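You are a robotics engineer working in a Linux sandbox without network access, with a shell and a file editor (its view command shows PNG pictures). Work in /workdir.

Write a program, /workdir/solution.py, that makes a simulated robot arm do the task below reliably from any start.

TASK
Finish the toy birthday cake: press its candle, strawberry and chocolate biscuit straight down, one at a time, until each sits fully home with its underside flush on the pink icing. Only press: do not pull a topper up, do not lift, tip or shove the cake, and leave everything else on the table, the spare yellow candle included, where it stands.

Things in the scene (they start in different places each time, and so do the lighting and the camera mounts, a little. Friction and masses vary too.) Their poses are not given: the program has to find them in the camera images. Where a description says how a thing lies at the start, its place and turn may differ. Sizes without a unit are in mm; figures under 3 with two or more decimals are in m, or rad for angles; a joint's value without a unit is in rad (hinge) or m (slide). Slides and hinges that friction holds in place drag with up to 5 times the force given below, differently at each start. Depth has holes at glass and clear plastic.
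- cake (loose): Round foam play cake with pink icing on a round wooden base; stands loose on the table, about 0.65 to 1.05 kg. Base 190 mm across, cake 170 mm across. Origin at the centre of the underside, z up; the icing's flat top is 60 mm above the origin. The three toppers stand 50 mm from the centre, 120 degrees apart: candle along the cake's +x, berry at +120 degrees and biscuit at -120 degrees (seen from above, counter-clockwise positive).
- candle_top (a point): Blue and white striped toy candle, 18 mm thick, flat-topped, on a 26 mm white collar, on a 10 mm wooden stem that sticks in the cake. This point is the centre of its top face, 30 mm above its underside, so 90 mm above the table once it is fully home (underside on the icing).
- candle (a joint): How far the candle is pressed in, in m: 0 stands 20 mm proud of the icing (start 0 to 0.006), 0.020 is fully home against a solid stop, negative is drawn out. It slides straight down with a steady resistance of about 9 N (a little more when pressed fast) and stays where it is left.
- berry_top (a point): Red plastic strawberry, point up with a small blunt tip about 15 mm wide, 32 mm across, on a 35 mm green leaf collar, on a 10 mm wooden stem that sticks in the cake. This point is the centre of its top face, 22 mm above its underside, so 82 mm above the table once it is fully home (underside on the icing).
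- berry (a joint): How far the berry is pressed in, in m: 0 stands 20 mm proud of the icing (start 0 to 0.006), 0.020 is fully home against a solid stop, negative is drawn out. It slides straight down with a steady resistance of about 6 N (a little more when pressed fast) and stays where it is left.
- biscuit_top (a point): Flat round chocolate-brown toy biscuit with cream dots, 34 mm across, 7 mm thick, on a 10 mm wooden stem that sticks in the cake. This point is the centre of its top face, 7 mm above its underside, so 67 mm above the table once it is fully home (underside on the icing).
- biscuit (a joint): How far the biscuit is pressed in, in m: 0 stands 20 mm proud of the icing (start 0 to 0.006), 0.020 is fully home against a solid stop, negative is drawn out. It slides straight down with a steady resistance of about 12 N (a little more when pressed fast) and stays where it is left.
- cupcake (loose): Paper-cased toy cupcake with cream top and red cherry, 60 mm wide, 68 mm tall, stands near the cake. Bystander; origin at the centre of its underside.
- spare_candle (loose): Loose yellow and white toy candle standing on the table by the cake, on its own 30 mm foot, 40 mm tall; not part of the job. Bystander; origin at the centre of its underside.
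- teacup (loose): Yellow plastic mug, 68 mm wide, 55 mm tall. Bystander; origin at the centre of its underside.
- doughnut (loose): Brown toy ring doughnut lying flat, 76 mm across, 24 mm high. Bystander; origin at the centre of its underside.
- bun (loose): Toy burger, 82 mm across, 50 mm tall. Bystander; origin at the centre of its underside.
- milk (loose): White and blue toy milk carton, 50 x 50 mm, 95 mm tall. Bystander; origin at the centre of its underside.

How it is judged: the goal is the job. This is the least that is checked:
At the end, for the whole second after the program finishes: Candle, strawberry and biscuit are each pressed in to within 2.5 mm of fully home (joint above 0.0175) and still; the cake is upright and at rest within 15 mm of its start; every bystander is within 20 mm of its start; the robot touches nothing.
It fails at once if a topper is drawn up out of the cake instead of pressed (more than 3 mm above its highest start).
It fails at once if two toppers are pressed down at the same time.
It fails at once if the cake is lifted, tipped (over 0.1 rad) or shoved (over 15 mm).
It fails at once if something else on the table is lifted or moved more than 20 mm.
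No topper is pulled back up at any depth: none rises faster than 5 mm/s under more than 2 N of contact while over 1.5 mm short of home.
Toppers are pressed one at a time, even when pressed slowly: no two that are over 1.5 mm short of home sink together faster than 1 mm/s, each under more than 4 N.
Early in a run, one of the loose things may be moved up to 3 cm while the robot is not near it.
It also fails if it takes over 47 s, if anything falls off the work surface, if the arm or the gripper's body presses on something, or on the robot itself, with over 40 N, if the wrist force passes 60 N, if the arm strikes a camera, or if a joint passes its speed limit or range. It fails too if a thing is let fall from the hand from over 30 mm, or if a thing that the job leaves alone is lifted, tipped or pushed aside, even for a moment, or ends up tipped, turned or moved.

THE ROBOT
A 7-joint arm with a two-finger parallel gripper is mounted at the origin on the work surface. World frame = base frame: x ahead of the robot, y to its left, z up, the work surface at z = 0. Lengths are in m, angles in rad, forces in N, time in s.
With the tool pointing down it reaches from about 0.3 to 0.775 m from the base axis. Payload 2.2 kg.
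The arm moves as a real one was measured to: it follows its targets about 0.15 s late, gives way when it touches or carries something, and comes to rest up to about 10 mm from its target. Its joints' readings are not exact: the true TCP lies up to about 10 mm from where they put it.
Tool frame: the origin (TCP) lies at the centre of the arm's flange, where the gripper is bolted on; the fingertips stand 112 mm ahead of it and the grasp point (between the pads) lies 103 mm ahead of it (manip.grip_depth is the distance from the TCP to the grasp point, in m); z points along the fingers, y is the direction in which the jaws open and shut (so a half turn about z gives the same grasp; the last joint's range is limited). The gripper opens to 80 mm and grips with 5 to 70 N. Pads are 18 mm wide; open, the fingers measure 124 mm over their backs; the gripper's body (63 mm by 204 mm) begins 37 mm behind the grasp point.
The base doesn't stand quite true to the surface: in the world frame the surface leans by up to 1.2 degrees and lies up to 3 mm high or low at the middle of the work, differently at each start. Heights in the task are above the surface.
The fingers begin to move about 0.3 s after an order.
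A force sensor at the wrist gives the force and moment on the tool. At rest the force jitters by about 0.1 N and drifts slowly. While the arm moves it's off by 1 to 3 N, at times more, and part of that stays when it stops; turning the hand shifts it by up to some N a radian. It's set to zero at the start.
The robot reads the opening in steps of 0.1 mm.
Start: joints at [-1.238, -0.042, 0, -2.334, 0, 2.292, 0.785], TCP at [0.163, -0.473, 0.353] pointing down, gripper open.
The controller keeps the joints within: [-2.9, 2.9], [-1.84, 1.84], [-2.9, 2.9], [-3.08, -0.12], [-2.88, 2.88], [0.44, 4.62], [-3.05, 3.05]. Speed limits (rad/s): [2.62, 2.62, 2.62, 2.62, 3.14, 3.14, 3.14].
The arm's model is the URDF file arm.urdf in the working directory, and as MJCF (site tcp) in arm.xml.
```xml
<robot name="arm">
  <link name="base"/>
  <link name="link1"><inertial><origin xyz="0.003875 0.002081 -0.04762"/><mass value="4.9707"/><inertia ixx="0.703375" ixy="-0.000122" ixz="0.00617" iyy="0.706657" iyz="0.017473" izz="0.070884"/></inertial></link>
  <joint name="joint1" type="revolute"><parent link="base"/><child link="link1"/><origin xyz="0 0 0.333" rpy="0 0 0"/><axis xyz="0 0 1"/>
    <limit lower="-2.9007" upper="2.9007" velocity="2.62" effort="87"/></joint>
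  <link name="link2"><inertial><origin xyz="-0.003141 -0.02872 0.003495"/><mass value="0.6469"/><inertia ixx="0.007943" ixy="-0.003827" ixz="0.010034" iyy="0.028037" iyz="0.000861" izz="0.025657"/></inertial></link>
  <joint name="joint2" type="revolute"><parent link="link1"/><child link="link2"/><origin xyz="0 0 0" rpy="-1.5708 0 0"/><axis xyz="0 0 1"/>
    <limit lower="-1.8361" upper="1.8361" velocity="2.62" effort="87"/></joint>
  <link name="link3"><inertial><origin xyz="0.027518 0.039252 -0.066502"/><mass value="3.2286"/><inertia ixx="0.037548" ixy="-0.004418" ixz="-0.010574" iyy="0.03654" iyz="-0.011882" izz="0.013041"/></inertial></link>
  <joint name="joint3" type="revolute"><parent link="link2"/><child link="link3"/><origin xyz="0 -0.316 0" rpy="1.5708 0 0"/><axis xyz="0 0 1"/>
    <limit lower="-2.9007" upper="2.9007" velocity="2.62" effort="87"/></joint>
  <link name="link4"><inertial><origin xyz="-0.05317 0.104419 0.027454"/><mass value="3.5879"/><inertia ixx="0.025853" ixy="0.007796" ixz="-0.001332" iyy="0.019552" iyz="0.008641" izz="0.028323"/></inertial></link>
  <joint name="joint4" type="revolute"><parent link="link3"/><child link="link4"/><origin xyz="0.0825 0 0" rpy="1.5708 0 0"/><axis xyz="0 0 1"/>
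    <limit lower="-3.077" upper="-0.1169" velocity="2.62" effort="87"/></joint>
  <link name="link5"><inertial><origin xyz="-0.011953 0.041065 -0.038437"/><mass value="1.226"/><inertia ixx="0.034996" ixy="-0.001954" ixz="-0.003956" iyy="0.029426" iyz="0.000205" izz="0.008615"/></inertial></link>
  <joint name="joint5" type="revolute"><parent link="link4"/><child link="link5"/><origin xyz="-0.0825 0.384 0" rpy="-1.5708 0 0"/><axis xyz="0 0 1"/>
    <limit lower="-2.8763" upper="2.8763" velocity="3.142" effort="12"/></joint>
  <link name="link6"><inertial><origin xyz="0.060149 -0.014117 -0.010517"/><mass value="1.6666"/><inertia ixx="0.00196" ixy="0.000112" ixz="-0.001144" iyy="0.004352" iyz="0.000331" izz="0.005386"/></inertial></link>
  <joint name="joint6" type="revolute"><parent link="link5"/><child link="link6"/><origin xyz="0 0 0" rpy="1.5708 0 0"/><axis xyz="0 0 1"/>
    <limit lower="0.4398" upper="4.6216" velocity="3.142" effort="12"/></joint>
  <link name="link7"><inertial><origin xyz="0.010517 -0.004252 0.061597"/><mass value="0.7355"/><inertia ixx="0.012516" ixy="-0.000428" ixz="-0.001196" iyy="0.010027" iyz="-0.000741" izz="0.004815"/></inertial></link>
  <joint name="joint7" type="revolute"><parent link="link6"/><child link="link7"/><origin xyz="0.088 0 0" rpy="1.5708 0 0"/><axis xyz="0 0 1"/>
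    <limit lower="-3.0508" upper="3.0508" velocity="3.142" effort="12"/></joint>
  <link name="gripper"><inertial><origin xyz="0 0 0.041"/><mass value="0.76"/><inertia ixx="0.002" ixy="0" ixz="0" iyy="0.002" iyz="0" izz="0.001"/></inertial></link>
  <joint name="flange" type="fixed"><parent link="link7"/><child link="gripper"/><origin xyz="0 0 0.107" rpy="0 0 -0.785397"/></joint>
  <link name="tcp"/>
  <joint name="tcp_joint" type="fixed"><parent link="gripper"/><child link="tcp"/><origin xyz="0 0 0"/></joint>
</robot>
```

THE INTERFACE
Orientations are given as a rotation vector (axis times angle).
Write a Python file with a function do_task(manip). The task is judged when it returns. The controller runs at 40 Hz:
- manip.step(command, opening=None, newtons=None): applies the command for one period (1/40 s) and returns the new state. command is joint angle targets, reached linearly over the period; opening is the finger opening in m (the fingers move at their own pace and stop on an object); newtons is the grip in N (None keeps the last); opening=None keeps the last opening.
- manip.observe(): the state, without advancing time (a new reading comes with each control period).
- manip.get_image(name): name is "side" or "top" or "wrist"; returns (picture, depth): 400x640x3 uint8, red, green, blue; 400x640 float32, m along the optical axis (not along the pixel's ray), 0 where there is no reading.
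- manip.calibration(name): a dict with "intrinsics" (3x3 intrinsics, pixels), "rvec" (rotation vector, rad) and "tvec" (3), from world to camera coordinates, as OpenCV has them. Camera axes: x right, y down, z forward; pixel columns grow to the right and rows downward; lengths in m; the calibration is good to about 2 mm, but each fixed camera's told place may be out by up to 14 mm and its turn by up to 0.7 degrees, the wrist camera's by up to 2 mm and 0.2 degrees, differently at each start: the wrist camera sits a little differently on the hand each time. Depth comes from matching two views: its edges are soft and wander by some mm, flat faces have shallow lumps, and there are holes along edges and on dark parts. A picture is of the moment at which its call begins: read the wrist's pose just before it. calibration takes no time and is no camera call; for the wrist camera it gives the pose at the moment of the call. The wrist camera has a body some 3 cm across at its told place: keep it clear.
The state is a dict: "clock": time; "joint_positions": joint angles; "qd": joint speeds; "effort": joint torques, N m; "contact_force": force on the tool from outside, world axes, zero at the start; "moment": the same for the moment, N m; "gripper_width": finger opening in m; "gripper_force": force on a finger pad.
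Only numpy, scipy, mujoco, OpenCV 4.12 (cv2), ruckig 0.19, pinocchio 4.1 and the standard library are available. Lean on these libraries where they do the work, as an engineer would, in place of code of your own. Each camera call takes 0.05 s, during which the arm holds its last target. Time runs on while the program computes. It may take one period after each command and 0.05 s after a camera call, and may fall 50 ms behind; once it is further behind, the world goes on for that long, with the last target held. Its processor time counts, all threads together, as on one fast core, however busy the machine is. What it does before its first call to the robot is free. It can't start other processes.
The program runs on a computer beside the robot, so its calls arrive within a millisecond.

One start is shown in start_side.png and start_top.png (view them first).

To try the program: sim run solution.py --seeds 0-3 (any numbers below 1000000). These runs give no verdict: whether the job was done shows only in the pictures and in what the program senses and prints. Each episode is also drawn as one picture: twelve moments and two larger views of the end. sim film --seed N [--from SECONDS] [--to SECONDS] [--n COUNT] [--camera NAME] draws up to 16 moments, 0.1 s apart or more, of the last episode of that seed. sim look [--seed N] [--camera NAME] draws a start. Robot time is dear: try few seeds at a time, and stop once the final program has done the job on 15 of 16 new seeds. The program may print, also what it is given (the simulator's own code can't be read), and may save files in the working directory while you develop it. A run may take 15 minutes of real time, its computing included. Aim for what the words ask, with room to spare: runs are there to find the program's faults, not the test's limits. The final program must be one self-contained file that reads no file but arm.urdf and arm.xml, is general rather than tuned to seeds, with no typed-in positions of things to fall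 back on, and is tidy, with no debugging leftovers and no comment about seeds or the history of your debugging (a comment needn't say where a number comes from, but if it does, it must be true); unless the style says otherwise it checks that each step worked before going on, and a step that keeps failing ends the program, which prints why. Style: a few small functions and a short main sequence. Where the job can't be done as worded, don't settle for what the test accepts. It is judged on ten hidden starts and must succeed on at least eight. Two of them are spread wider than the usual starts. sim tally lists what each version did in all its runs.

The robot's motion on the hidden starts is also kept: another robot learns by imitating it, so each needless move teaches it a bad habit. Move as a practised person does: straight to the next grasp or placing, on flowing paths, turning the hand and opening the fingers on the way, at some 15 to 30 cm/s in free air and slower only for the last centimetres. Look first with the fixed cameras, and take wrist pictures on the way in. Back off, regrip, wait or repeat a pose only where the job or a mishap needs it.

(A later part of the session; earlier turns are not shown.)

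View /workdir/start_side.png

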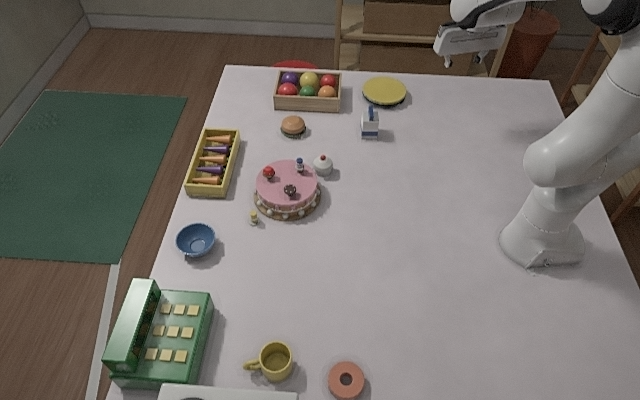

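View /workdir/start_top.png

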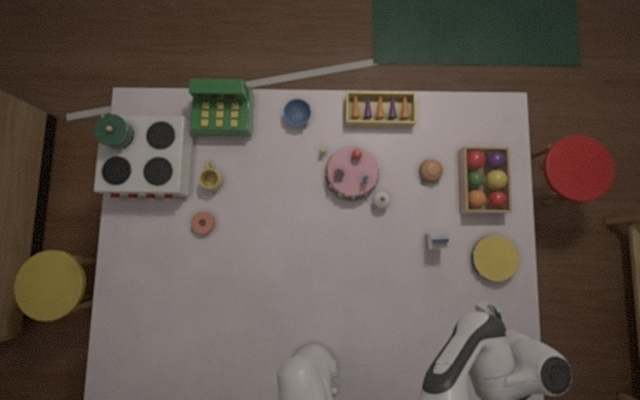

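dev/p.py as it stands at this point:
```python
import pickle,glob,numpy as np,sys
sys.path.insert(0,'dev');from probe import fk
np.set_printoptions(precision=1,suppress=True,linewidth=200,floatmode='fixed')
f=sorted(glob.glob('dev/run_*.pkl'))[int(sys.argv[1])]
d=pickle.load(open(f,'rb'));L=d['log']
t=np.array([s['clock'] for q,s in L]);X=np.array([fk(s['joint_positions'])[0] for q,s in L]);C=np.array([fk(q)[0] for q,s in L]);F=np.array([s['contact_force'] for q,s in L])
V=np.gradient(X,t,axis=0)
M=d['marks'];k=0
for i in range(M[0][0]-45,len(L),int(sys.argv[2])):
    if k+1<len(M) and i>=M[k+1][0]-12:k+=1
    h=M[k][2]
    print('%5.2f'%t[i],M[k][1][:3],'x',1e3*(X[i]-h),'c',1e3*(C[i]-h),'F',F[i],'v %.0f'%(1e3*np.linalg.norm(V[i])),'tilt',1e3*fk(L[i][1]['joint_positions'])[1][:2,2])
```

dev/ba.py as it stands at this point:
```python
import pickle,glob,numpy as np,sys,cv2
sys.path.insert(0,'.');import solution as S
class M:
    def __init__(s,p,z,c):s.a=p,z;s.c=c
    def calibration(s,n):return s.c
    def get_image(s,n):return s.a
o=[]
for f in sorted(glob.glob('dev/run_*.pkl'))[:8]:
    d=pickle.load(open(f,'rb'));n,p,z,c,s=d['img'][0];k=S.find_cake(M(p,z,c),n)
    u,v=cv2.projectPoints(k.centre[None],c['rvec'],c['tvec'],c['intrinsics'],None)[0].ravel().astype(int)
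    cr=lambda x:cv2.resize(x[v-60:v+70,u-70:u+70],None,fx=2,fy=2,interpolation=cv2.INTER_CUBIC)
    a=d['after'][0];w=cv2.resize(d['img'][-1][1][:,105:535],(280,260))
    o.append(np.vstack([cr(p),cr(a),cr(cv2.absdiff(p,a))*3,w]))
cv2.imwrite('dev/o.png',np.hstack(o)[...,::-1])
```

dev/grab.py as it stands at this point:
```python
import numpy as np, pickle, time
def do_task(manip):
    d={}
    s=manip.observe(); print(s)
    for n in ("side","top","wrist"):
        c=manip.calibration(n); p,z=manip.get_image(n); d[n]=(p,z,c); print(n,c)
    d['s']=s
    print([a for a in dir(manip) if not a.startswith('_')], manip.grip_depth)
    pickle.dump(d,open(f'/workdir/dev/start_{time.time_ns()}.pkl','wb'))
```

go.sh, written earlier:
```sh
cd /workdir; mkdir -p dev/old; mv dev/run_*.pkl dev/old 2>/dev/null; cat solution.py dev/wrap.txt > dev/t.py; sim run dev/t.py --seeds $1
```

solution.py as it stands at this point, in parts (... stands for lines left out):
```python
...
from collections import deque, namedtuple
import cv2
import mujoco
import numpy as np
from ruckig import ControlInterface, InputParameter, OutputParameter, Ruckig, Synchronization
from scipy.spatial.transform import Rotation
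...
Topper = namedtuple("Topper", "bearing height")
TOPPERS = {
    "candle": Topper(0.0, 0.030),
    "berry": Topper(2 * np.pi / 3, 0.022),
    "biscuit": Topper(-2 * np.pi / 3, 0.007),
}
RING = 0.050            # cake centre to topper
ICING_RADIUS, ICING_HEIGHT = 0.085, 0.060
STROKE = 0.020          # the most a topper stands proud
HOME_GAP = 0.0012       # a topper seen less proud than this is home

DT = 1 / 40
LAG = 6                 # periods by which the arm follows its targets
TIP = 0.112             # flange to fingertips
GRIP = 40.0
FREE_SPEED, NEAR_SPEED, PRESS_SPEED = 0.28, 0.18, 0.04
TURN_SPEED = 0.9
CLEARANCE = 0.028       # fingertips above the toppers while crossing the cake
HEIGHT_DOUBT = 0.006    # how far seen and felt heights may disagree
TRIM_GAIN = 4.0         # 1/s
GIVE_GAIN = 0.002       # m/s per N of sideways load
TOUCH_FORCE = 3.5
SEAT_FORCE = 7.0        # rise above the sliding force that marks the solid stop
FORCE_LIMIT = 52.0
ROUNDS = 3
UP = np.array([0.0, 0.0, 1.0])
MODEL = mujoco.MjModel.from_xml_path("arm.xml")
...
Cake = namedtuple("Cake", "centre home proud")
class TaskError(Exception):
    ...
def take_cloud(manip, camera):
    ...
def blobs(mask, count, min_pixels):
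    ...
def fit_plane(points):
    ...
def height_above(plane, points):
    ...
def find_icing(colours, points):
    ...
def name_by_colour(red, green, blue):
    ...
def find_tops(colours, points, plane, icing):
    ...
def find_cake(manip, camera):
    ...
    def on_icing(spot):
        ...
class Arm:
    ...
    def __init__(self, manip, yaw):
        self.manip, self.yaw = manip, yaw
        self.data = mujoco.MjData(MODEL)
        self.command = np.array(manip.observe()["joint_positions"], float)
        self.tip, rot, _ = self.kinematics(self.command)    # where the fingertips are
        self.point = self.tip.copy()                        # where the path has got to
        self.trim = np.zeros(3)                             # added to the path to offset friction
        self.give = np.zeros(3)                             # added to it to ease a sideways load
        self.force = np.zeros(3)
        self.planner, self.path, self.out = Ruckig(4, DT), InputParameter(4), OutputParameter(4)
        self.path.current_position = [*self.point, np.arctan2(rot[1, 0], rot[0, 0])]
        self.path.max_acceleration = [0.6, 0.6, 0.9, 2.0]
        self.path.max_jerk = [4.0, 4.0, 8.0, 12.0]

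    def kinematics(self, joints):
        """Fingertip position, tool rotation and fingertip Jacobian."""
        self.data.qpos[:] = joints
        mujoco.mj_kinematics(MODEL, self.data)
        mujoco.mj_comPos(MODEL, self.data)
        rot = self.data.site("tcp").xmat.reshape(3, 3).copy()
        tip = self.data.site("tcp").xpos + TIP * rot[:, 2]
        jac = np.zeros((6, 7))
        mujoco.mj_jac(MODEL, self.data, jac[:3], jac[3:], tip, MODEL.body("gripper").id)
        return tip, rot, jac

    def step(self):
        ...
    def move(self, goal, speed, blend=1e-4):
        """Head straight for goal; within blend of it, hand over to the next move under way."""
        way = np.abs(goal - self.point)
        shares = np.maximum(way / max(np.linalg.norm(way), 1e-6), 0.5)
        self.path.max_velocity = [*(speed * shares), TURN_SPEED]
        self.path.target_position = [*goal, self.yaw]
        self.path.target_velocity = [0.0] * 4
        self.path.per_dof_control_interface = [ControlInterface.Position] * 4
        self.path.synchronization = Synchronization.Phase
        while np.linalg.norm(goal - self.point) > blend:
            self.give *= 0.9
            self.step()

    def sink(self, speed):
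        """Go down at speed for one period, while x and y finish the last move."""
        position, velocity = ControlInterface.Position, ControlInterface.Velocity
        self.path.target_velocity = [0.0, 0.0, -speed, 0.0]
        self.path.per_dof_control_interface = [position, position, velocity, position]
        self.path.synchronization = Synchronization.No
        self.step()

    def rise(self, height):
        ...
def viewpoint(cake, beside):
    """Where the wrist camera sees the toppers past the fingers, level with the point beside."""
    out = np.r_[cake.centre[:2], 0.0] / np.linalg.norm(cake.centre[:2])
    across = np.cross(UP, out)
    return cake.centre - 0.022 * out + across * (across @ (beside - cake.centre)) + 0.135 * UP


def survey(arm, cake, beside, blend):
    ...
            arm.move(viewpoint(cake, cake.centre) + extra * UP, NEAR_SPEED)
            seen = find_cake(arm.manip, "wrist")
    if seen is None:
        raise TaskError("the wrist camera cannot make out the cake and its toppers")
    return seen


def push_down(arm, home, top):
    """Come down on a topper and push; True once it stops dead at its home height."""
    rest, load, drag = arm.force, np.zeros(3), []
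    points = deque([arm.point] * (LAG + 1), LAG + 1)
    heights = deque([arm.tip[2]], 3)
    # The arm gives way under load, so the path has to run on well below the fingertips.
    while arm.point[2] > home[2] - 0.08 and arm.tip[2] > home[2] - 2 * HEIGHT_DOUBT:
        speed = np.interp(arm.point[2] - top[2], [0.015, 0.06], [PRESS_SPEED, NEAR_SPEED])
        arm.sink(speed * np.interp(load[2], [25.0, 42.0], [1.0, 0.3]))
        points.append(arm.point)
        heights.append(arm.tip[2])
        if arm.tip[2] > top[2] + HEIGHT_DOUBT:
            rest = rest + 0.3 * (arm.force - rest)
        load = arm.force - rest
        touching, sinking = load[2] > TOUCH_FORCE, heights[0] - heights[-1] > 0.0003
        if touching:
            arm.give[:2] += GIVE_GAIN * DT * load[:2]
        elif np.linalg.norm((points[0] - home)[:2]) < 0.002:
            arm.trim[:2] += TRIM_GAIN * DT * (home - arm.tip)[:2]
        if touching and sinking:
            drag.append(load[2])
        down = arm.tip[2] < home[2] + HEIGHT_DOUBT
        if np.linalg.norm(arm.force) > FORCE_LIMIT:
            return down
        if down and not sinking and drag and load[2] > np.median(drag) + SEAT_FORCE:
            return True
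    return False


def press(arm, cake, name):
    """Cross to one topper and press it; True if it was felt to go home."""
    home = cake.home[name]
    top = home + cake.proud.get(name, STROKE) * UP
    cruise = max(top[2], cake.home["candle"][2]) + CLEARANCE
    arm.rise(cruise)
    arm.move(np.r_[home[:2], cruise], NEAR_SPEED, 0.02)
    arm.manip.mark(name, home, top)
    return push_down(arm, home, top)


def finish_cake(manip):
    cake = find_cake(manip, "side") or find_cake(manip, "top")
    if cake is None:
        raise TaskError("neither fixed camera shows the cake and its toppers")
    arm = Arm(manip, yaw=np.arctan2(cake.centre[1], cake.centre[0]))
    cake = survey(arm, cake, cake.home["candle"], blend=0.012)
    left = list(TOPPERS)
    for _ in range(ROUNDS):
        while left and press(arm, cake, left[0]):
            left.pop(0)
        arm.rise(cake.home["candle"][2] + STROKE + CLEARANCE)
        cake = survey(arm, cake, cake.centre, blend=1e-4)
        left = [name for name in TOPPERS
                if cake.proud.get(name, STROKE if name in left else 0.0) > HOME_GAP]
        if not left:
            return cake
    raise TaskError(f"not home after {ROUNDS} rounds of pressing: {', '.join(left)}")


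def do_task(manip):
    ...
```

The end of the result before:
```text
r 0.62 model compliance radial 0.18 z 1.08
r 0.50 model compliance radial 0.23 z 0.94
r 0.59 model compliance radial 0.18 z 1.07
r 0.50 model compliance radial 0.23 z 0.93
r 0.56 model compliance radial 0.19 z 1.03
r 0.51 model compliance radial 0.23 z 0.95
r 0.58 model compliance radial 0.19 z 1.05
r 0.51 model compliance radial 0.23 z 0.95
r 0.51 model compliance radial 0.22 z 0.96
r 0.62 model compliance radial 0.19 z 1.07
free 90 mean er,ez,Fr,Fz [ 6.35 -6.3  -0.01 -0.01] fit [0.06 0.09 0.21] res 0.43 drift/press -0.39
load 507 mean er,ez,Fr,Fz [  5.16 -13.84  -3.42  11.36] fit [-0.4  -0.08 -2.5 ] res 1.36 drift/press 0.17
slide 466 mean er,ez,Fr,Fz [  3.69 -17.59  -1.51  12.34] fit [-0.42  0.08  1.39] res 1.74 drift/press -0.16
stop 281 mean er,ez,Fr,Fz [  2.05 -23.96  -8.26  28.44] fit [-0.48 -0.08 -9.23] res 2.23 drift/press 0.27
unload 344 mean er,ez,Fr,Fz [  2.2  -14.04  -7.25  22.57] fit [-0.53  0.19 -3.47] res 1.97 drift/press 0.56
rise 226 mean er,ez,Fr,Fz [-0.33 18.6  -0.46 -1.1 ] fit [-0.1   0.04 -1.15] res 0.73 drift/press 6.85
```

```bash
cd /workdir; python - <<'E'
s=open('solution.py').read()
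s=s.replace('''        self.force = np.zeros(3)
''','''        self.force = np.zeros(3)                            # the wrist sensor's reading
        self.rest = np.zeros(3)                             # its reading just before contact
''')
s=s.replace('''    def kinematics(self''','''    @property
    def load(self):
        return self.force - self.rest

    def kinematics(self''')
s=s.replace('''        """Go down at speed for one period, while x and y finish the last move."""
''','''        """Go down at speed for one period, yielding sideways so that the cake is not shoved."""
        if self.load[2] > TOUCH_FORCE:
            self.give[:2] = np.clip(self.give[:2] + GIVE_GAIN * DT * self.load[:2], -0.02, 0.02)
''').replace("self.give *= 0.9\n","self.give *= 0.92\n")
a=s.index("def push_down"); b=s.index("def finish_cake(")
s=s[:a]+'''def push_down(arm, home, top):
    """Come down on a topper and push; True once it stops dead at its home height."""
    points = deque([arm.point] * (LAG + 1), LAG + 1)
    heights = deque([arm.tip[2]], 3)
    arm.rest, drag = arm.force, []
    # The arm gives way under load, so the path has to run on well below the fingertips.
    while arm.point[2] > home[2] - 0.08 and arm.tip[2] > home[2] - 2 * HEIGHT_DOUBT:
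        speed = np.interp(arm.point[2] - top[2], [0.015, 0.06], [PRESS_SPEED, NEAR_SPEED])
        speed *= np.interp(arm.tip[2] - home[2], [0.002, 0.008], [0.6, 1.0])
        arm.sink(speed * np.interp(arm.load[2], [25.0, 42.0], [1.0, 0.5]))
        points.append(arm.point)
        heights.append(arm.tip[2])
        if arm.tip[2] > top[2] + HEIGHT_DOUBT:
            arm.rest = arm.rest + 0.3 * arm.load
        touching, sinking = arm.load[2] > TOUCH_FORCE, heights[0] - heights[-1] > 0.0003
        if not touching and np.linalg.norm((points[0] - home)[:2]) < 0.002:
            arm.trim[:2] += TRIM_GAIN * DT * (home - arm.tip)[:2]
        if touching and sinking:
            drag.append(arm.load[2])
        down = arm.tip[2] < home[2] + HEIGHT_DOUBT
        if np.linalg.norm(arm.force) > FORCE_LIMIT:
            return down
        if down and not sinking and drag and arm.load[2] > np.median(drag) + SEAT_FORCE:
            return True
    return False


def press(arm, cake, name):
    """Cross to one topper, press it and let go; True if it was felt to go home."""
    home = cake.home[name]
    top = home + cake.proud.get(name, STROKE) * UP
    cruise = max(top[2], cake.home["candle"][2]) + CLEARANCE
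    arm.rise(cruise)
    arm.move(np.r_[home[:2], cruise], NEAR_SPEED, 0.02)
    arm.manip.mark(name, home, top)
    seated = push_down(arm, home, top)
    while arm.point[2] < arm.tip[2] + 0.01:
        arm.sink(-NEAR_SPEED)
    return seated


'''+s[b:]
s=s.replace("GIVE_GAIN = 0.002 ","GIVE_GAIN = 0.006 ")
open('solution.py','w').write(s)
E
bash dev/go.sh 5-8; python dev/s.py; python dev/p.py 0 3 >dev/log.txt; sed -n 20,100p dev/log.txt; python dev/ba.py
```

View /workdir/dev/o.png

```text
seed 5: ran (13.35 s)
  peaks (forces smoothed over 0.04 s; joint_speed as a share of its limit): {'wrist_N': 29.04, 'joint_speed': 0.23}
  printed:
    All toppers are home. Gaps seen above the icing: berry -0.7 mm, biscuit -0.1 mm, candle 0.1 mm
seed 6: ran (13.15 s)
  peaks (forces smoothed over 0.04 s; joint_speed as a share of its limit): {'wrist_N': 30.33, 'joint_speed': 0.22}
  printed:
    All toppers are home. Gaps seen above the icing: berry -0.5 mm, biscuit -0.1 mm, candle -0.2 mm
seed 7: ran (13.5 s)
  peaks (forces smoothed over 0.04 s; joint_speed as a share of its limit): {'wrist_N': 32.9, 'joint_speed': 0.29}
  printed:
    All toppers are home. Gaps seen above the icing: biscuit -0.1 mm, berry -0.5 mm, candle 0.2 mm
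seed 8: ran (14.02 s)
  peaks (forces smoothed over 0.04 s; joint_speed as a share of its limit): {'wrist_N': 25.66, 'joint_speed': 0.26}
  printed:
    All toppers are home. Gaps seen above the icing: biscuit -0.0 mm, berry -0.6 mm, candle -0.0 mm
seed 5 drawn, picture: /workdir/pics/film_19_5.png
seed 6 drawn, picture: /workdir/pics/film_19_6.png
seed 7 drawn, picture: /workdir/pics/film_19_7.png
seed 8 drawn, picture: /workdir/pics/film_19_8.png
4 run
T 11.9 gaps [75.0] centre [469.8   7.1  67.1] yaw 34 [('side', 3, '[-2.9 11.8 -4.4]'), ('wrist', 3, '[-0.7 -0.5  0.8]'), ('wrist', 3, '[0.0 0.0 0.0]')]
   candle  t 4.1 proud 17.1 travel 17.5 endz -2.7 xy0 [1.1 0.0] xy1 [1.1 0.7] vs final [ 0.3 -0.2] drag [ 0.3  0.8 12.5] peak [-6.3  0.5 34.2]
   berry   t 6.9 proud 18.2 travel 18.7 endz -2.8 xy0 [-1.6 -1.1] xy1 [-1.9 -0.2] vs final [-2.4 -1.8] drag [ 0.6  1.0 12.8] peak [-8.0  1.9 37.3]
   biscuit t 9.7 proud 20.1 travel 20.4 endz -3.3 xy0 [-0.3  0.1] xy1 [-0.2  0.8] vs final [-0.8 -0.3] drag [-0.3  0.2 12.5] peak [-7.4  0.8 36.2]
   side after-before [-1.2 -0.5 -0.2]
T 11.8 gaps [75.0] centre [531.7 -19.9  65.1] yaw -13 [('side', 3, '[ -8.8   6.8 -10.1]'), ('wrist', 2, '[-1.7 -1.1  0.3]'), ('wrist', 3, '[0.0 0.0 0.0]')]
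   candle  t 4.1 proud 20.0 travel 16.1 endz -2.4 xy0 [ 1.1 -0.4] xy1 [1.0 0.1] vs final [-0.5 -1.5] drag [ 0.0  0.2 13.3] peak [-4.5  0.6 26.6]
   berry   t 6.8 proud 19.5 travel 20.3 endz -1.5 xy0 [-2.3 -0.4] xy1 [-2.4  0.2] vs final [-3.9 -1.5] drag [ 0.1 -0.0 12.6] peak [-7.4 -0.4 34.1]
   biscuit t 9.7 proud 16.9 travel 17.5 endz -1.9 xy0 [-1.8 -0.3] xy1 [-1.1 -0.1] vs final [-3.5 -1.4] drag [-0.3  1.2 13.1] peak [-9.3  3.1 40.1]
   side after-before [ 0.1 -0.5 -0.2]
T 11.6 gaps [75.0] centre [508.6  56.8  71.5] yaw -84 [('side', 3, '[-5.2 17.2 -3.8]'), ('wrist', 3, '[-0.9 -2.2 -0.2]'), ('wrist', 3, '[0.0 0.0 0.0]')]
   candle  t 3.9 proud 16.3 travel 16.7 endz -4.4 xy0 [ 1.0 -0.6] xy1 [ 0.8 -0.2] vs final [ 0.2 -2.8] drag [-0.1  0.4 12.9] peak [-8.0  1.3 27.2]
   berry   t 6.7 proud 17.5 travel 18.5 endz -4.3 xy0 [-1.0 -0.1] xy1 [-1.3 -0.1] vs final [-2.0 -2.2] drag [ 0.1  0.8 13.4] peak [-5.6 -0.5 27.1]
   biscuit t 9.6 proud 17.4 travel 17.7 endz -3.1 xy0 [-1.7 -2.4] xy1 [-2.3 -2.0] vs final [-2.7 -4.7] drag [-0.3 -0.0 13.1] peak [-5.1 -1.4 31.0]
   side after-before [ 2.4 -1.4  0.7]
T 12.4 gaps [75.0] centre [597.3  72.0  66.3] yaw 79 [('side', 3, '[-14.8 -13.6  -4.1]'), ('wrist', 2, '[-2.0  0.1  0.9]'), ('wrist', 3, '[0.0 0.0 0.0]')]
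   candle  t 4.3 proud 18.6 travel 19.1 endz -2.6 xy0 [ 0.6 -0.7] xy1 [ 0.6 -0.7] vs final [-1.3 -0.7] drag [-0.0  0.6 13.1] peak [-4.5 -0.6 25.5]
   berry   t 7.2 proud 18.8 travel 20.1 endz -3.1 xy0 [-3.5 -1.1] xy1 [-3.6 -1.0] vs final [-5.5 -0.9] drag [-0.3  0.0 11.1] peak [-4.4 -2.1 27.8]
   biscuit t 10.0 proud 20.0 travel 19.0 endz -3.7 xy0 [-1.3 -0.9] xy1 [-0.8 -0.8] vs final [-3.4 -1.0] drag [ 0.1  0.1 12.4] peak [-5.0  0.0 24.5]
   side after-before [1.4 1.6 0.4]
 3.45 can x [-9.3 -1.4 44.0] c [ 2.2  0.1 31.7] F [-0.7  0.4  1.2] v 129 tilt [-13.9   4.1]
 3.52 can x [-7.6 -1.9 35.7] c [ 4.8  0.6 28.6] F [-1.5  0.6 -0.2] v 95 tilt [-18.3   8.8]
 3.60 can x [-5.5 -1.4 30.4] c [ 6.8  1.2 25.6] F [-2.1  1.3 -1.0] v 61 tilt [-19.5  11.1]
 3.67 can x [-3.0 -0.3 27.7] c [ 8.2  1.5 22.6] F [-1.6  0.5 -0.7] v 45 tilt [-18.7  11.1]
 3.75 can x [-0.6  0.8 26.2] c [ 8.9  1.5 19.6] F [-1.7  0.5  0.2] v 35 tilt [-17.8   9.6]
 3.83 can x [ 0.8  1.5 24.5] c [ 8.9  1.2 16.6] F [-1.3  1.0  0.1] v 31 tilt [-17.6   7.7]
 3.90 can x [ 1.4  1.5 22.1] c [ 8.6  0.7 13.6] F [-2.0  0.6  0.9] v 37 tilt [-18.2   6.4]
 3.98 can x [ 1.3  1.0 19.0] c [ 8.2  0.3 10.6] F [-1.0  0.3 -0.0] v 44 tilt [-19.1   5.8]
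 4.05 can x [ 1.1  0.3 15.8] c [7.8 0.1 7.6] F [-1.1  1.1 -0.5] v 44 tilt [-20.0   5.7]
 4.12 can x [ 1.4  0.0 14.1] c [6.7 0.4 4.6] F [-6.6  1.1 11.1] v 3 tilt [-19.0   5.2]
 4.20 can x [ 1.4  0.1 14.0] c [4.2 0.3 1.6] F [-7.0  0.4 12.1] v 2 tilt [-18.4   2.2]
 4.28 can x [ 1.2  0.1 13.8] c [ 1.9  0.2 -1.4] F [-4.5  1.0 11.8] v 6 tilt [-18.1  -1.2]
 4.35 can x [ 1.1  0.1 13.2] c [ 0.6  0.4 -4.4] F [-3.3  1.5 12.4] v 11 tilt [-15.6  -3.6]
 4.42 can x [ 1.0  0.2 12.0] c [ 0.1  0.7 -7.4] F [-1.2  1.1 12.8] v 20 tilt [-11.0  -4.7]
 4.50 can x [ 1.0  0.2 10.2] c [  0.3   1.1 -10.4] F [-1.5  1.7 12.5] v 28 tilt [-6.5 -5.1]
 4.58 can x [1.0 0.3 7.8] c [  0.3   1.6 -13.4] F [-1.7  1.8 13.4] v 35 tilt [-3.8 -5.2]
 4.65 can x [1.1 0.4 4.9] c [  0.1   2.0 -16.2] F [-1.3  1.3 12.8] v 40 tilt [-2.7 -5.4]
 4.72 can x [1.1 0.5 1.9] c [  0.3   2.0 -18.5] F [-0.3  0.5 13.6] v 41 tilt [-1.5 -5.2]
 4.80 can x [ 1.1  0.6 -1.1] c [  0.7   2.1 -20.3] F [-1.1  0.9 13.7] v 38 tilt [-0.3 -4.8]
 4.88 can x [ 1.5  0.7 -2.6] c [ -0.2   2.2 -22.1] F [-10.4   0.8  25.6] v 3 tilt [ 2.0 -5.0]
 4.95 can x [ 1.4  0.7 -2.7] c [ -3.8   1.8 -23.4] F [-9.2 -0.2 27.8] v 2 tilt [ 2.4 -7.0]
 5.03 can x [ 1.2  0.7 -2.7] c [ -6.9   1.4 -22.4] F [-5.5  0.3 27.3] v 3 tilt [ 2.6 -8.8]
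 5.10 can x [ 1.1  0.7 -2.7] c [ -8.5   1.3 -16.6] F [-3.6  0.6 26.0] v 2 tilt [ 3.3 -9.5]
 5.17 can x [ 1.0  0.8 -2.6] c [-8.9  1.1 -6.0] F [-0.2 -0.7 18.6] v 3 tilt [ 5.1 -9.2]
 5.25 can x [ 1.0  0.7 -2.3] c [-7.9  0.5  7.2] F [ 2.3 -0.1  7.7] v 5 tilt [ 6.1 -9.4]
 5.33 can x [ 0.7  1.0 -1.9] c [-5.1  0.4 20.5] F [-1.6  0.3 -0.5] v 20 tilt [ 5.8 -7.7]
 5.40 can x [0.5 2.2 0.8] c [-2.5  0.0 31.6] F [-1.9  0.5 -2.4] v 76 tilt [ 6.8 -0.1]
 5.47 can x [2.6 2.7 9.0] c [-2.3 -0.6 37.9] F [-1.3  1.7 -1.3] v 144 tilt [12.5  5.7]
 5.55 can x [ 4.9  1.8 20.6] c [-5.6 -1.3 39.6] F [-1.4  0.9  0.2] v 157 tilt [17.4  4.9]
 5.62 can x [ 5.3  0.5 30.9] c [-12.8  -1.9  39.3] F [-0.5  0.0  0.4] v 113 tilt [18.9  0.2]
 5.70 ber x [88.8  6.7 46.5] c [63.2  4.3 49.0] F [0.2 0.1 0.3] v 74 tilt [16.2 -3.1]
 5.78 ber x [81.3  6.8 46.2] c [50.9  3.6 48.6] F [-1.9  0.7  0.9] v 137 tilt [ 7.9 -2.7]
 5.85 ber x [69.6  6.8 42.8] c [38.4  3.0 48.2] F [-2.1  0.3  1.5] v 178 tilt [-8.5 -0.5]
 5.92 ber x [56.3  6.6 39.6] c [26.5  2.4 47.8] F [-1.8 -0.1 -2.0] v 178 tilt [-25.7   2.7]
 6.00 ber x [43.7  6.4 38.1] c [16.7  1.7 47.3] F [-1.4  0.2 -0.5] v 164 tilt [-35.5   6.2]
 6.08 ber x [31.8  6.1 37.9] c [10.2  0.6 44.5] F [-1.7  0.2 -0.7] v 151 tilt [-39.2   8.3]
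 6.15 ber x [21.3  5.3 38.2] c [ 6.9  0.1 38.8] F [-1.8  1.2 -0.1] v 129 tilt [-39.1   7.1]
 6.22 ber x [12.8  3.8 37.8] c [ 6.1  0.1 33.3] F [-2.9  1.0  0.9] v 101 tilt [-35.8   1.6]
 6.30 ber x [ 6.8  2.5 35.4] c [ 5.2 -0.2 29.9] F [-3.4  0.2  0.9] v 76 tilt [-31.3  -3.3]
 6.38 ber x [ 3.3  2.2 32.1] c [ 3.6 -0.9 26.9] F [-1.9  0.8 -0.4] v 53 tilt [-28.0  -2.1]
 6.45 ber x [ 1.0  1.5 29.9] c [ 2.8 -1.5 23.9] F [-1.2  0.8  0.2] v 37 tilt [-25.3  -0.9]
 6.53 ber x [-0.4  0.8 28.0] c [ 2.7 -1.9 20.9] F [-1.5  0.8 -0.0] v 31 tilt [-23.2  -0.4]
 6.60 ber x [-1.3  0.2 26.0] c [ 2.9 -2.1 17.9] F [-1.3  0.0  0.8] v 30 tilt [-21.6  -0.8]
 6.67 ber x [-1.7 -0.3 23.7] c [ 3.4 -2.1 14.9] F [-1.2  0.5  0.3] v 33 tilt [-20.5  -1.1]
 6.75 ber x [-1.7 -0.6 21.1] c [ 3.9 -1.9 11.9] F [-2.1 -0.1  0.0] v 39 tilt [-19.8  -1.6]
 6.83 ber x [-1.7 -0.9 18.0] c [ 4.4 -1.7  8.9] F [-1.5  0.1 -0.0] v 44 tilt [-19.3  -2.0]
 6.90 ber x [-1.5 -1.2 15.3] c [ 4.0 -1.3  5.9] F [-6.3  2.5 11.9] v 21 tilt [-17.9  -2.8]
 6.97 ber x [-1.5 -1.1 14.4] c [ 1.6 -0.5  2.9] F [-6.9  2.2 12.7] v 6 tilt [-17.0  -7.6]
 7.05 ber x [-1.6 -1.1 14.0] c [-0.9  0.5 -0.1] F [-6.2  2.4 12.5] v 9 tilt [-16.1 -12.5]
 7.12 ber x [-1.7 -1.0 13.0] c [-2.8  1.3 -3.1] F [-4.2  1.9 12.7] v 18 tilt [-13.5 -15.3]
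 7.20 ber x [-1.8 -0.9 11.4] c [-4.0  1.8 -6.1] F [-2.8  1.4 13.1] v 25 tilt [ -8.8 -16.4]
 7.28 ber x [-1.9 -0.8  9.3] c [-4.6  2.1 -9.1] F [-0.9  1.3 13.5] v 30 tilt [ -4.0 -16.5]
 7.35 ber x [-1.9 -0.6  6.8] c [ -4.5   2.5 -12.1] F [-0.5  1.7 12.7] v 34 tilt [ -0.4 -16.5]
 7.42 ber x [-1.9 -0.5  4.2] c [ -4.5   2.9 -14.8] F [-0.9  0.5 12.9] v 37 tilt [  1.9 -16.5]
 7.50 ber x [-1.9 -0.4  1.3] c [ -4.3   3.0 -17.0] F [-0.9  0.4 12.8] v 37 tilt [  3.9 -16.4]
 7.58 ber x [-1.9 -0.3 -1.4] c [ -4.1   2.9 -18.8] F [ 0.2  0.6 12.9] v 34 tilt [  6.1 -15.8]
 7.65 ber x [-1.6 -0.4 -2.8] c [ -4.9   3.2 -20.5] F [-11.3   2.8  32.7] v 4 tilt [  9.0 -16.7]
 7.72 ber x [-1.6 -0.2 -2.8] c [ -9.0   3.4 -21.8] F [-10.6   0.5  33.3] v 2 tilt [ 10.0 -21.0]
 7.80 ber x [-1.8 -0.2 -2.8] c [-12.6   3.3 -20.8] F [-6.4  0.4 31.6] v 2 tilt [ 10.8 -24.5]
 7.88 ber x [-2.0 -0.2 -2.8] c [-13.6   3.3 -15.1] F [-3.3 -0.1 29.1] v 2 tilt [ 12.8 -25.4]
 7.95 ber x [-2.0 -0.1 -2.7] c [-13.6   2.7  -4.5] F [ 0.2 -1.8 19.6] v 3 tilt [ 15.8 -24.8]
 8.03 ber x [-2.0  0.0 -2.3] c [-12.6   1.8   8.8] F [ 2.5 -2.8  7.9] v 9 tilt [ 15.8 -22.2]
 8.10 ber x [-3.1  1.4 -1.8] c [-8.4  1.1 21.9] F [-1.8  0.7 -0.5] v 42 tilt [12.1 -8.2]
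 8.18 ber x [-3.8  3.8  1.3] c [-4.9  0.2 31.9] F [-3.0  1.2 -2.5] v 81 tilt [8.2 9.4]
 8.25 ber x [-1.4  4.2  9.6] c [-0.4 -2.2 37.0] F [-1.9 -0.1 -1.0] v 143 tilt [10.0 17.7]
 8.32 ber x [ 2.3  2.4 20.6] c [ 6.2 -7.6 38.1] F [-1.3  0.9 -1.3] v 159 tilt [14.3 14.9]
 8.40 ber x [ 5.8 -0.9 30.6] c [ 13.8 -16.2  38.1] F [-2.1  1.5  0.2] v 132 tilt [19.1  4.9]
 8.47 bis x [-39.7  65.6  50.9] c [-27.9  44.5  52.2] F [-2.4  2.1  0.7] v 105 tilt [22.8 -4.1]
 8.55 bis x [-35.6  58.7  54.0] c [-20.7  33.4  52.2] F [-2.0  2.5  0.1] v 139 tilt [24.5 -5.3]
 8.62 bis x [-30.6  47.7  56.2] c [-13.8  22.4  52.2] F [-1.3  1.8  1.2] v 181 tilt [26.3 -6.8]
 8.70 bis x [-24.6  35.0  57.5] c [-7.1 12.2 52.2] F [-0.9 -0.1 -1.0] v 190 tilt [27.9 -8.3]
 8.78 bis x [-18.0  22.8  57.8] c [-1.3  4.6 51.6] F [-1.7 -0.7  1.2] v 177 tilt [28.3 -8.2]
 8.85 bis x [-11.3  12.4  57.1] c [ 2.8  0.3 47.9] F [-0.6  0.4 -0.0] v 150 tilt [27.8 -6.3]
 8.93 bis x [-5.3  4.9 55.3] c [ 4.2 -1.1 41.5] F [-1.6 -0.7  0.1] v 110 tilt [26.4 -3.7]
 9.00 bis x [-1.3  1.0 51.4] c [ 4.4 -1.2 35.8] F [-0.2  0.8  0.3] v 84 tilt [22.9 -0.8]
 9.07 bis x [-0.5 -0.3 44.9] c [ 4.5 -1.2 32.3] F [-0.9  1.2  0.5] v 94 tilt [13.4  3.0]
 9.15 bis x [-1.4 -0.3 38.1] c [ 4.7 -1.1 29.3] F [-0.2  0.5 -0.9] v 84 tilt [1.9 7.1]
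 9.22 bis x [-2.1 -0.2 32.8] c [ 5.2 -1.1 26.3] F [-1.2  0.9 -1.3] v 57 tilt [-6.6  9.8]
 9.30 bis x [-1.9 -0.3 29.4] c [ 5.8 -1.0 23.3] F [-1.7  0.5 -0.3] v 36 tilt [-11.5  10.6]
 9.38 bis x [-1.5 -0.5 27.1] c [ 6.4 -0.9 20.3] F [-2.0  0.7  0.1] v 28 tilt [-14.4   9.8]
 9.45 bis x [-1.0 -0.5 25.1] c [ 6.8 -0.8 17.3] F [-2.3  0.5  0.2] v 29 tilt [-15.8   8.4]
```

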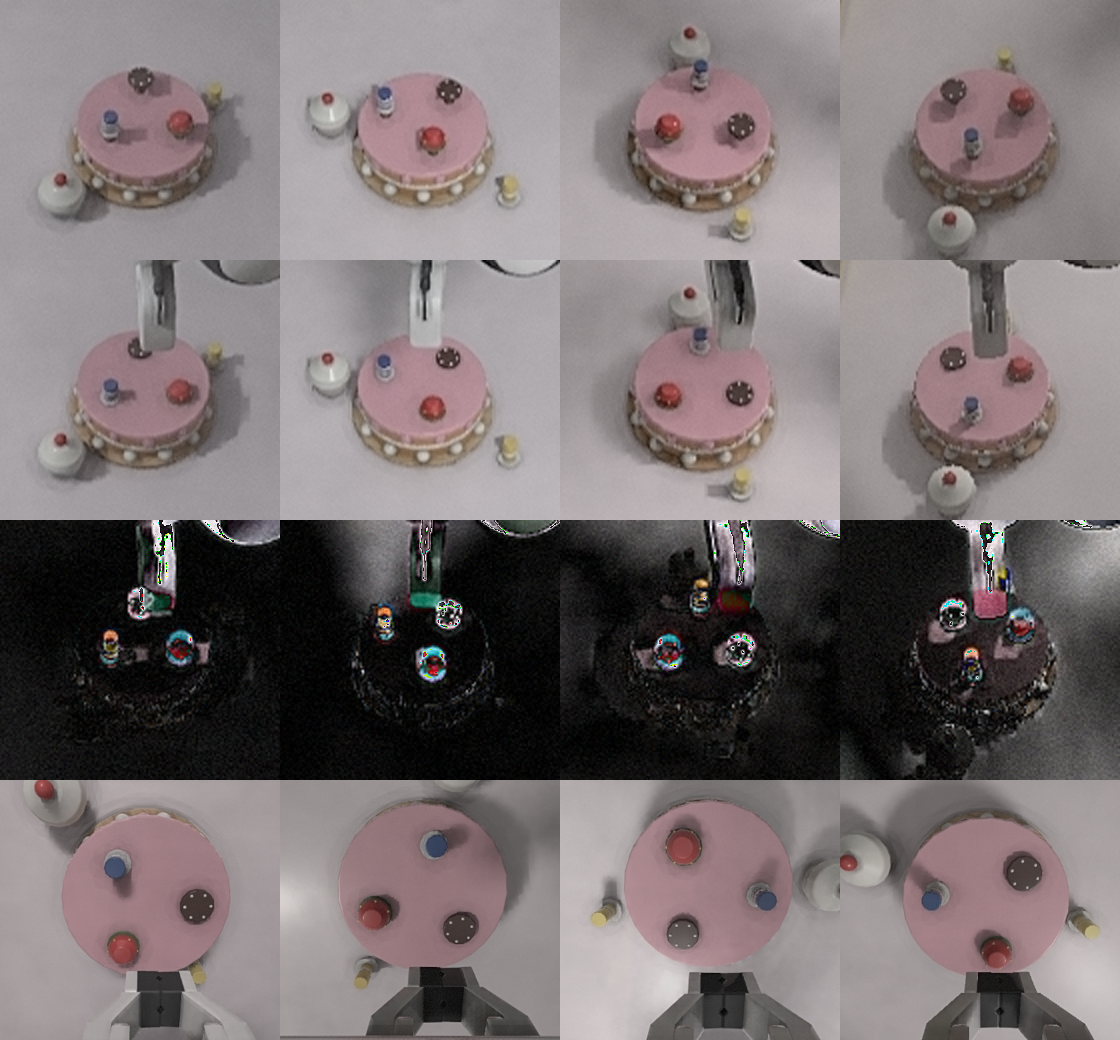

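```bash
cd /workdir; python - <<'E'
s=open('solution.py').read()
s=s.replace("    arm.manip.mark(name, home, top)\n","")
s=s.replace("LAG = 6                 # periods by which the arm follows its targets","SETTLE = 9              # periods the arm needs to catch up with its path")
s=s.replace("deque([arm.point] * (LAG + 1), LAG + 1)","deque([arm.point] * SETTLE, SETTLE)")
s=s.replace("0.022 * out","0.026 * out").replace("0.135 * UP","0.145 * UP")
s=s.replace("level with the point beside.","as far across as beside.")
open('solution.py','w').write(s)
E
cat solution.py - > dev/f.py <<'E'

_fc=find_cake
def find_cake(m,c):
    k=_fc(m,c)
    if c=='side':
        d=np.array([-.03,.025,0]);k=Cake(k.centre+d,{n:p+d for n,p in k.home.items()},k.proud)
    print(c,round(m.observe()['clock'],2),k and {n:round(float(g)*1e3,1) for n,g in k.proud.items()})
    return k
_pd=push_down;_n=[0]
def push_down(arm,home,top):
    _n[0]+=1
    if _n[0]==2:
        while arm.tip[2]>home[2]+.004: arm.sink(.04)
        return True
    r=_pd(arm,home,top);print('push',r);return r
E
sim run dev/f.py --seeds 9-10; sed -n '/^# -* moving/,$p' solution.py
```

```text
seed 9: ran (14.02 s)
  peaks (forces smoothed over 0.04 s; joint_speed as a share of its limit): {'wrist_N': 26.98, 'joint_speed': 0.27}
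  printed:
    side 0.05 {'berry': 16.3, 'candle': 16.6, 'biscuit': 15.1}
    wrist 2.27 None
    wrist 3.12 {'biscuit': 17.3, 'berry': 15.9, 'candle': 17.7}
    push True
    push True
    wrist 12.72 {'biscuit': -0.0, 'berry': -0.6, 'candle': -0.1}
    All toppers are home. Gaps seen above the icing: biscuit -0.0 mm, berry -0.6 mm, candle -0.1 mm
seed 10: stopped at 0.05 s: the program stopped with an error, or used up its computing time (0.05 s)
  peaks (forces smoothed over 0.04 s; joint_speed as a share of its limit): {'wrist_N': 0.03, 'joint_speed': 0.0}
  printed:
    Traceback (most recent call last):
      File "/workdir/dev/f.py", line 308, in do_task
        cake = finish_cake(manip)
      File "/workdir/dev/f.py", line 288, in finish_cake
        cake = find_cake(manip, "side") or find_cake(manip, "top")
               ~~~~~~~~~^^^^^^^^^^^^^^^
      File "/workdir/dev/f.py", line 319, in find_cake
        d=np.array([-.03,.025,0]);k=Cake(k.centre+d,{n:p+d for n,p in k.home.items()},k.proud)
                                         ^^^^^^^^
    AttributeError: 'NoneType' object has no attribute 'centre'
seed 9 drawn, picture: /workdir/pics/film_21_9.png
2 run
# ---------------------------------------------------------------- moving

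class Arm:
    """Leads the shut fingertips, pointing down, along jerk-limited paths in (x, y, z, yaw)."""

    def __init__(self, manip, yaw):
        self.manip, self.yaw = manip, yaw
        self.data = mujoco.MjData(MODEL)
        self.command = np.array(manip.observe()["joint_positions"], float)
        self.tip, rot, _ = self.kinematics(self.command)    # where the fingertips are
        self.point = self.tip.copy()                        # where the path has got to
        self.trim = np.zeros(3)                             # added to the path to offset friction
        self.give = np.zeros(3)                             # added to it to ease a sideways load
        self.force = np.zeros(3)                            # the wrist sensor's reading
        self.rest = np.zeros(3)                             # its reading just before contact
        self.planner, self.path, self.out = Ruckig(4, DT), InputParameter(4), OutputParameter(4)
        self.path.current_position = [*self.point, np.arctan2(rot[1, 0], rot[0, 0])]
        self.path.max_acceleration = [0.6, 0.6, 0.9, 2.0]
        self.path.max_jerk = [4.0, 4.0, 8.0, 12.0]

    @property
    def load(self):
        return self.force - self.rest

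    def kinematics(self, joints):
        """Fingertip position, tool rotation and fingertip Jacobian."""
        self.data.qpos[:] = joints
        mujoco.mj_kinematics(MODEL, self.data)
        mujoco.mj_comPos(MODEL, self.data)
        rot = self.data.site("tcp").xmat.reshape(3, 3).copy()
        tip = self.data.site("tcp").xpos + TIP * rot[:, 2]
        jac = np.zeros((6, 7))
        mujoco.mj_jac(MODEL, self.data, jac[:3], jac[3:], tip, MODEL.body("gripper").id)
        return tip, rot, jac

    def step(self):
        """Advance the path one period and send the arm after it."""
        self.planner.update(self.path, self.out)
        self.out.pass_to_input(self.path)
        self.point = np.array(self.out.new_position[:3])
        wanted = Rotation.from_euler("xz", [np.pi, self.out.new_position[3]]).as_matrix()
        for _ in range(2):
            tip, rot, jac = self.kinematics(self.command)
            turn = Rotation.from_matrix(wanted @ rot.T).as_rotvec()
            error = np.r_[self.point + self.trim + self.give - tip, turn]
            self.command += jac.T @ np.linalg.solve(jac @ jac.T + 1e-4 * np.eye(6), error)
        state = self.manip.step(self.command.copy(), 0.0, GRIP)
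        self.tip = self.kinematics(state["joint_positions"])[0]
        self.force = np.array(state["contact_force"])

    def move(self, goal, speed, blend=1e-4):
        """Head straight for goal; within blend of it, hand over to the next move under way."""
        way = np.abs(goal - self.point)
        shares = np.maximum(way / max(np.linalg.norm(way), 1e-6), 0.5)
        self.path.max_velocity = [*(speed * shares), TURN_SPEED]
        self.path.target_position = [*goal, self.yaw]
        self.path.target_velocity = [0.0] * 4
        self.path.per_dof_control_interface = [ControlInterface.Position] * 4
        self.path.synchronization = Synchronization.Phase
        while np.linalg.norm(goal - self.point) > blend:
            self.give *= 0.92
            self.step()

    def sink(self, speed):
        """Go down at speed for one period, yielding sideways so that the cake is not shoved."""
        if self.load[2] > TOUCH_FORCE:
            self.give[:2] = np.clip(self.give[:2] + GIVE_GAIN * DT * self.load[:2], -0.02, 0.02)
        position, velocity = ControlInterface.Position, ControlInterface.Velocity
        self.path.target_velocity = [0.0, 0.0, -speed, 0.0]
        self.path.per_dof_control_interface = [position, position, velocity, position]
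        self.path.synchronization = Synchronization.No
        self.step()

    def rise(self, height):
        """Go straight up until the path is about to reach height, if it is below that."""
        if self.point[2] < height:
            self.move(np.r_[self.point[:2], height], NEAR_SPEED, 0.018)


# ---------------------------------------------------------------- the job

def viewpoint(cake, beside):
    """Where the wrist camera sees the toppers past the fingers, as far across as beside."""
    out = np.r_[cake.centre[:2], 0.0] / np.linalg.norm(cake.centre[:2])
    across = np.cross(UP, out)
    return cake.centre - 0.026 * out + across * (across @ (beside - cake.centre)) + 0.145 * UP


def survey(arm, cake, beside, blend):
    """Take a wrist picture on the way to the viewpoint; look from higher up if it fails."""
    arm.move(viewpoint(cake, beside), FREE_SPEED, blend)
    seen = find_cake(arm.manip, "wrist")
    for extra in (0.05, 0.10):
        if seen is None:
            arm.move(viewpoint(cake, cake.centre) + extra * UP, NEAR_SPEED)
            seen = find_cake(arm.manip, "wrist")
    if seen is None:
        raise TaskError("the wrist camera cannot make out the cake and its toppers")
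    return seen


def push_down(arm, home, top):
    """Come down on a topper and push; True once it stops dead at its home height."""
    points = deque([arm.point] * SETTLE, SETTLE)
    heights = deque([arm.tip[2]], 3)
    arm.rest, drag = arm.force, []
    # The arm gives way under load, so the path has to run on well below the fingertips.
    while arm.point[2] > home[2] - 0.08 and arm.tip[2] > home[2] - 2 * HEIGHT_DOUBT:
        speed = np.interp(arm.point[2] - top[2], [0.015, 0.06], [PRESS_SPEED, NEAR_SPEED])
        speed *= np.interp(arm.tip[2] - home[2], [0.002, 0.008], [0.6, 1.0])
        arm.sink(speed * np.interp(arm.load[2], [25.0, 42.0], [1.0, 0.5]))
        points.append(arm.point)
        heights.append(arm.tip[2])
        if arm.tip[2] > top[2] + HEIGHT_DOUBT:
            arm.rest = arm.rest + 0.3 * arm.load
        touching, sinking = arm.load[2] > TOUCH_FORCE, heights[0] - heights[-1] > 0.0003
        if not touching and np.linalg.norm((points[0] - home)[:2]) < 0.002:
            arm.trim[:2] += TRIM_GAIN * DT * (home - arm.tip)[:2]
        if touching and sinking:
            drag.append(arm.load[2])
        down = arm.tip[2] < home[2] + HEIGHT_DOUBT
        if np.linalg.norm(arm.force) > FORCE_LIMIT:
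            return down
        if down and not sinking and drag and arm.load[2] > np.median(drag) + SEAT_FORCE:
            return True
    return False


def press(arm, cake, name):
    """Cross to one topper, press it and let go; True if it was felt to go home."""
    home = cake.home[name]
    top = home + cake.proud.get(name, STROKE) * UP
    cruise = max(top[2], cake.home["candle"][2]) + CLEARANCE
    arm.rise(cruise)
    arm.move(np.r_[home[:2], cruise], NEAR_SPEED, 0.02)
    seated = push_down(arm, home, top)
    while arm.point[2] < arm.tip[2] + 0.01:
        arm.sink(-NEAR_SPEED)
    return seated


def finish_cake(manip):
    cake = find_cake(manip, "side") or find_cake(manip, "top")
    if cake is None:
        raise TaskError("neither fixed camera shows the cake and its toppers")
    arm = Arm(manip, yaw=np.arctan2(cake.centre[1], cake.centre[0]))
    cake = survey(arm, cake, cake.home["candle"], blend=0.012)
    left = list(TOPPERS)
    for _ in range(ROUNDS):
        while left and press(arm, cake, left[0]):
            left.pop(0)
        arm.rise(cake.home["candle"][2] + STROKE + CLEARANCE)
        cake = survey(arm, cake, cake.centre, blend=1e-4)
        left = [name for name in TOPPERS
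                if cake.proud.get(name, STROKE if name in left else 0.0) > HOME_GAP]
        if not left:
            return cake
    raise TaskError(f"not home after {ROUNDS} rounds of pressing: {', '.join(left)}")


def do_task(manip):
    try:
        cake = finish_cake(manip)
    except TaskError as error:
        print(f"Stopped: {error}")
        return
    gaps = ", ".join(f"{name} {1000 * gap:.1f} mm" for name, gap in cake.proud.items())
    print(f"All toppers are home. Gaps seen above the icing: {gaps}")
```

```bash
cd /workdir; rm dev/start_*.pkl; sim run dev/grab.py --seeds 10 >/dev/null; cat > dev/d.py <<'E'
import pickle,glob,numpy as np,sys,cv2
sys.path.insert(0,'.');from solution import *
class M:
    def __init__(s,p,z,c):s.a=p,z;s.c=c
    def calibration(s,n):return s.c
    def get_image(s,n):return s.a
d=pickle.load(open(glob.glob('dev/start_*.pkl')[0],'rb'));o=[]
for n in ('side','top'):
    m=M(*d[n]);col,P=take_cloud(m,n);ic=find_icing(col,P);pl=fit_plane(ic);print(n,ic.shape,ic.mean(1),cv2.minEnclosingCircle(np.ascontiguousarray(ic[:2].T)),find_tops(col,P,pl,ic),find_cake(m,n))
    c=d[n][2];u,v=cv2.projectPoints(ic.mean(1)[None].astype(float),c['rvec'],c['tvec'],c['intrinsics'],None)[0].ravel().astype(int)
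    h=cv2.applyColorMap(np.clip((np.nan_to_num(height_above(pl,P),nan=-1)+.02)/.08*255,0,255).astype('u1'),cv2.COLORMAP_TURBO)
    cr=lambda x:cv2.resize(x[v-60:v+60,u-60:u+60],None,fx=4,fy=4,interpolation=0)
    o+=[cr(d[n][0][...,::-1]),cr(h)]
cv2.imwrite('dev/o.png',np.hstack(o))
E
python dev/d.py
```

View /workdir/dev/o.png

```text
side (3, 2323) [0.61864287 0.03643303 0.05693189] ((0.619849681854248, 0.022909022867679596), 0.0889422819018364) {'biscuit': array([0.60836947, 0.07658585, 0.09718335]), 'candle': array([0.66890597, 0.01401683, 0.10158473])} None
top (3, 1624) [0.621155   0.01170451 0.05906853] ((0.6226006746292114, 0.012855677865445614), 0.08366203308105469) {'berry': array([0.61087632, 0.06003283, 0.09736192]), 'biscuit': array([ 0.58388698, -0.02302556,  0.08251745])} Cake(centre=array([0.62115789, 0.01077768, 0.05910858]), home={'candle': array([ 0.66871038, -0.00467422,  0.08855779]), 'berry': array([0.61076339, 0.05968529, 0.08149004]), 'biscuit': array([ 0.58399991, -0.02267802,  0.06627789])}, proud={'berry': np.float64(0.015871879958151563), 'biscuit': np.float64(0.016239550735449998)})
```

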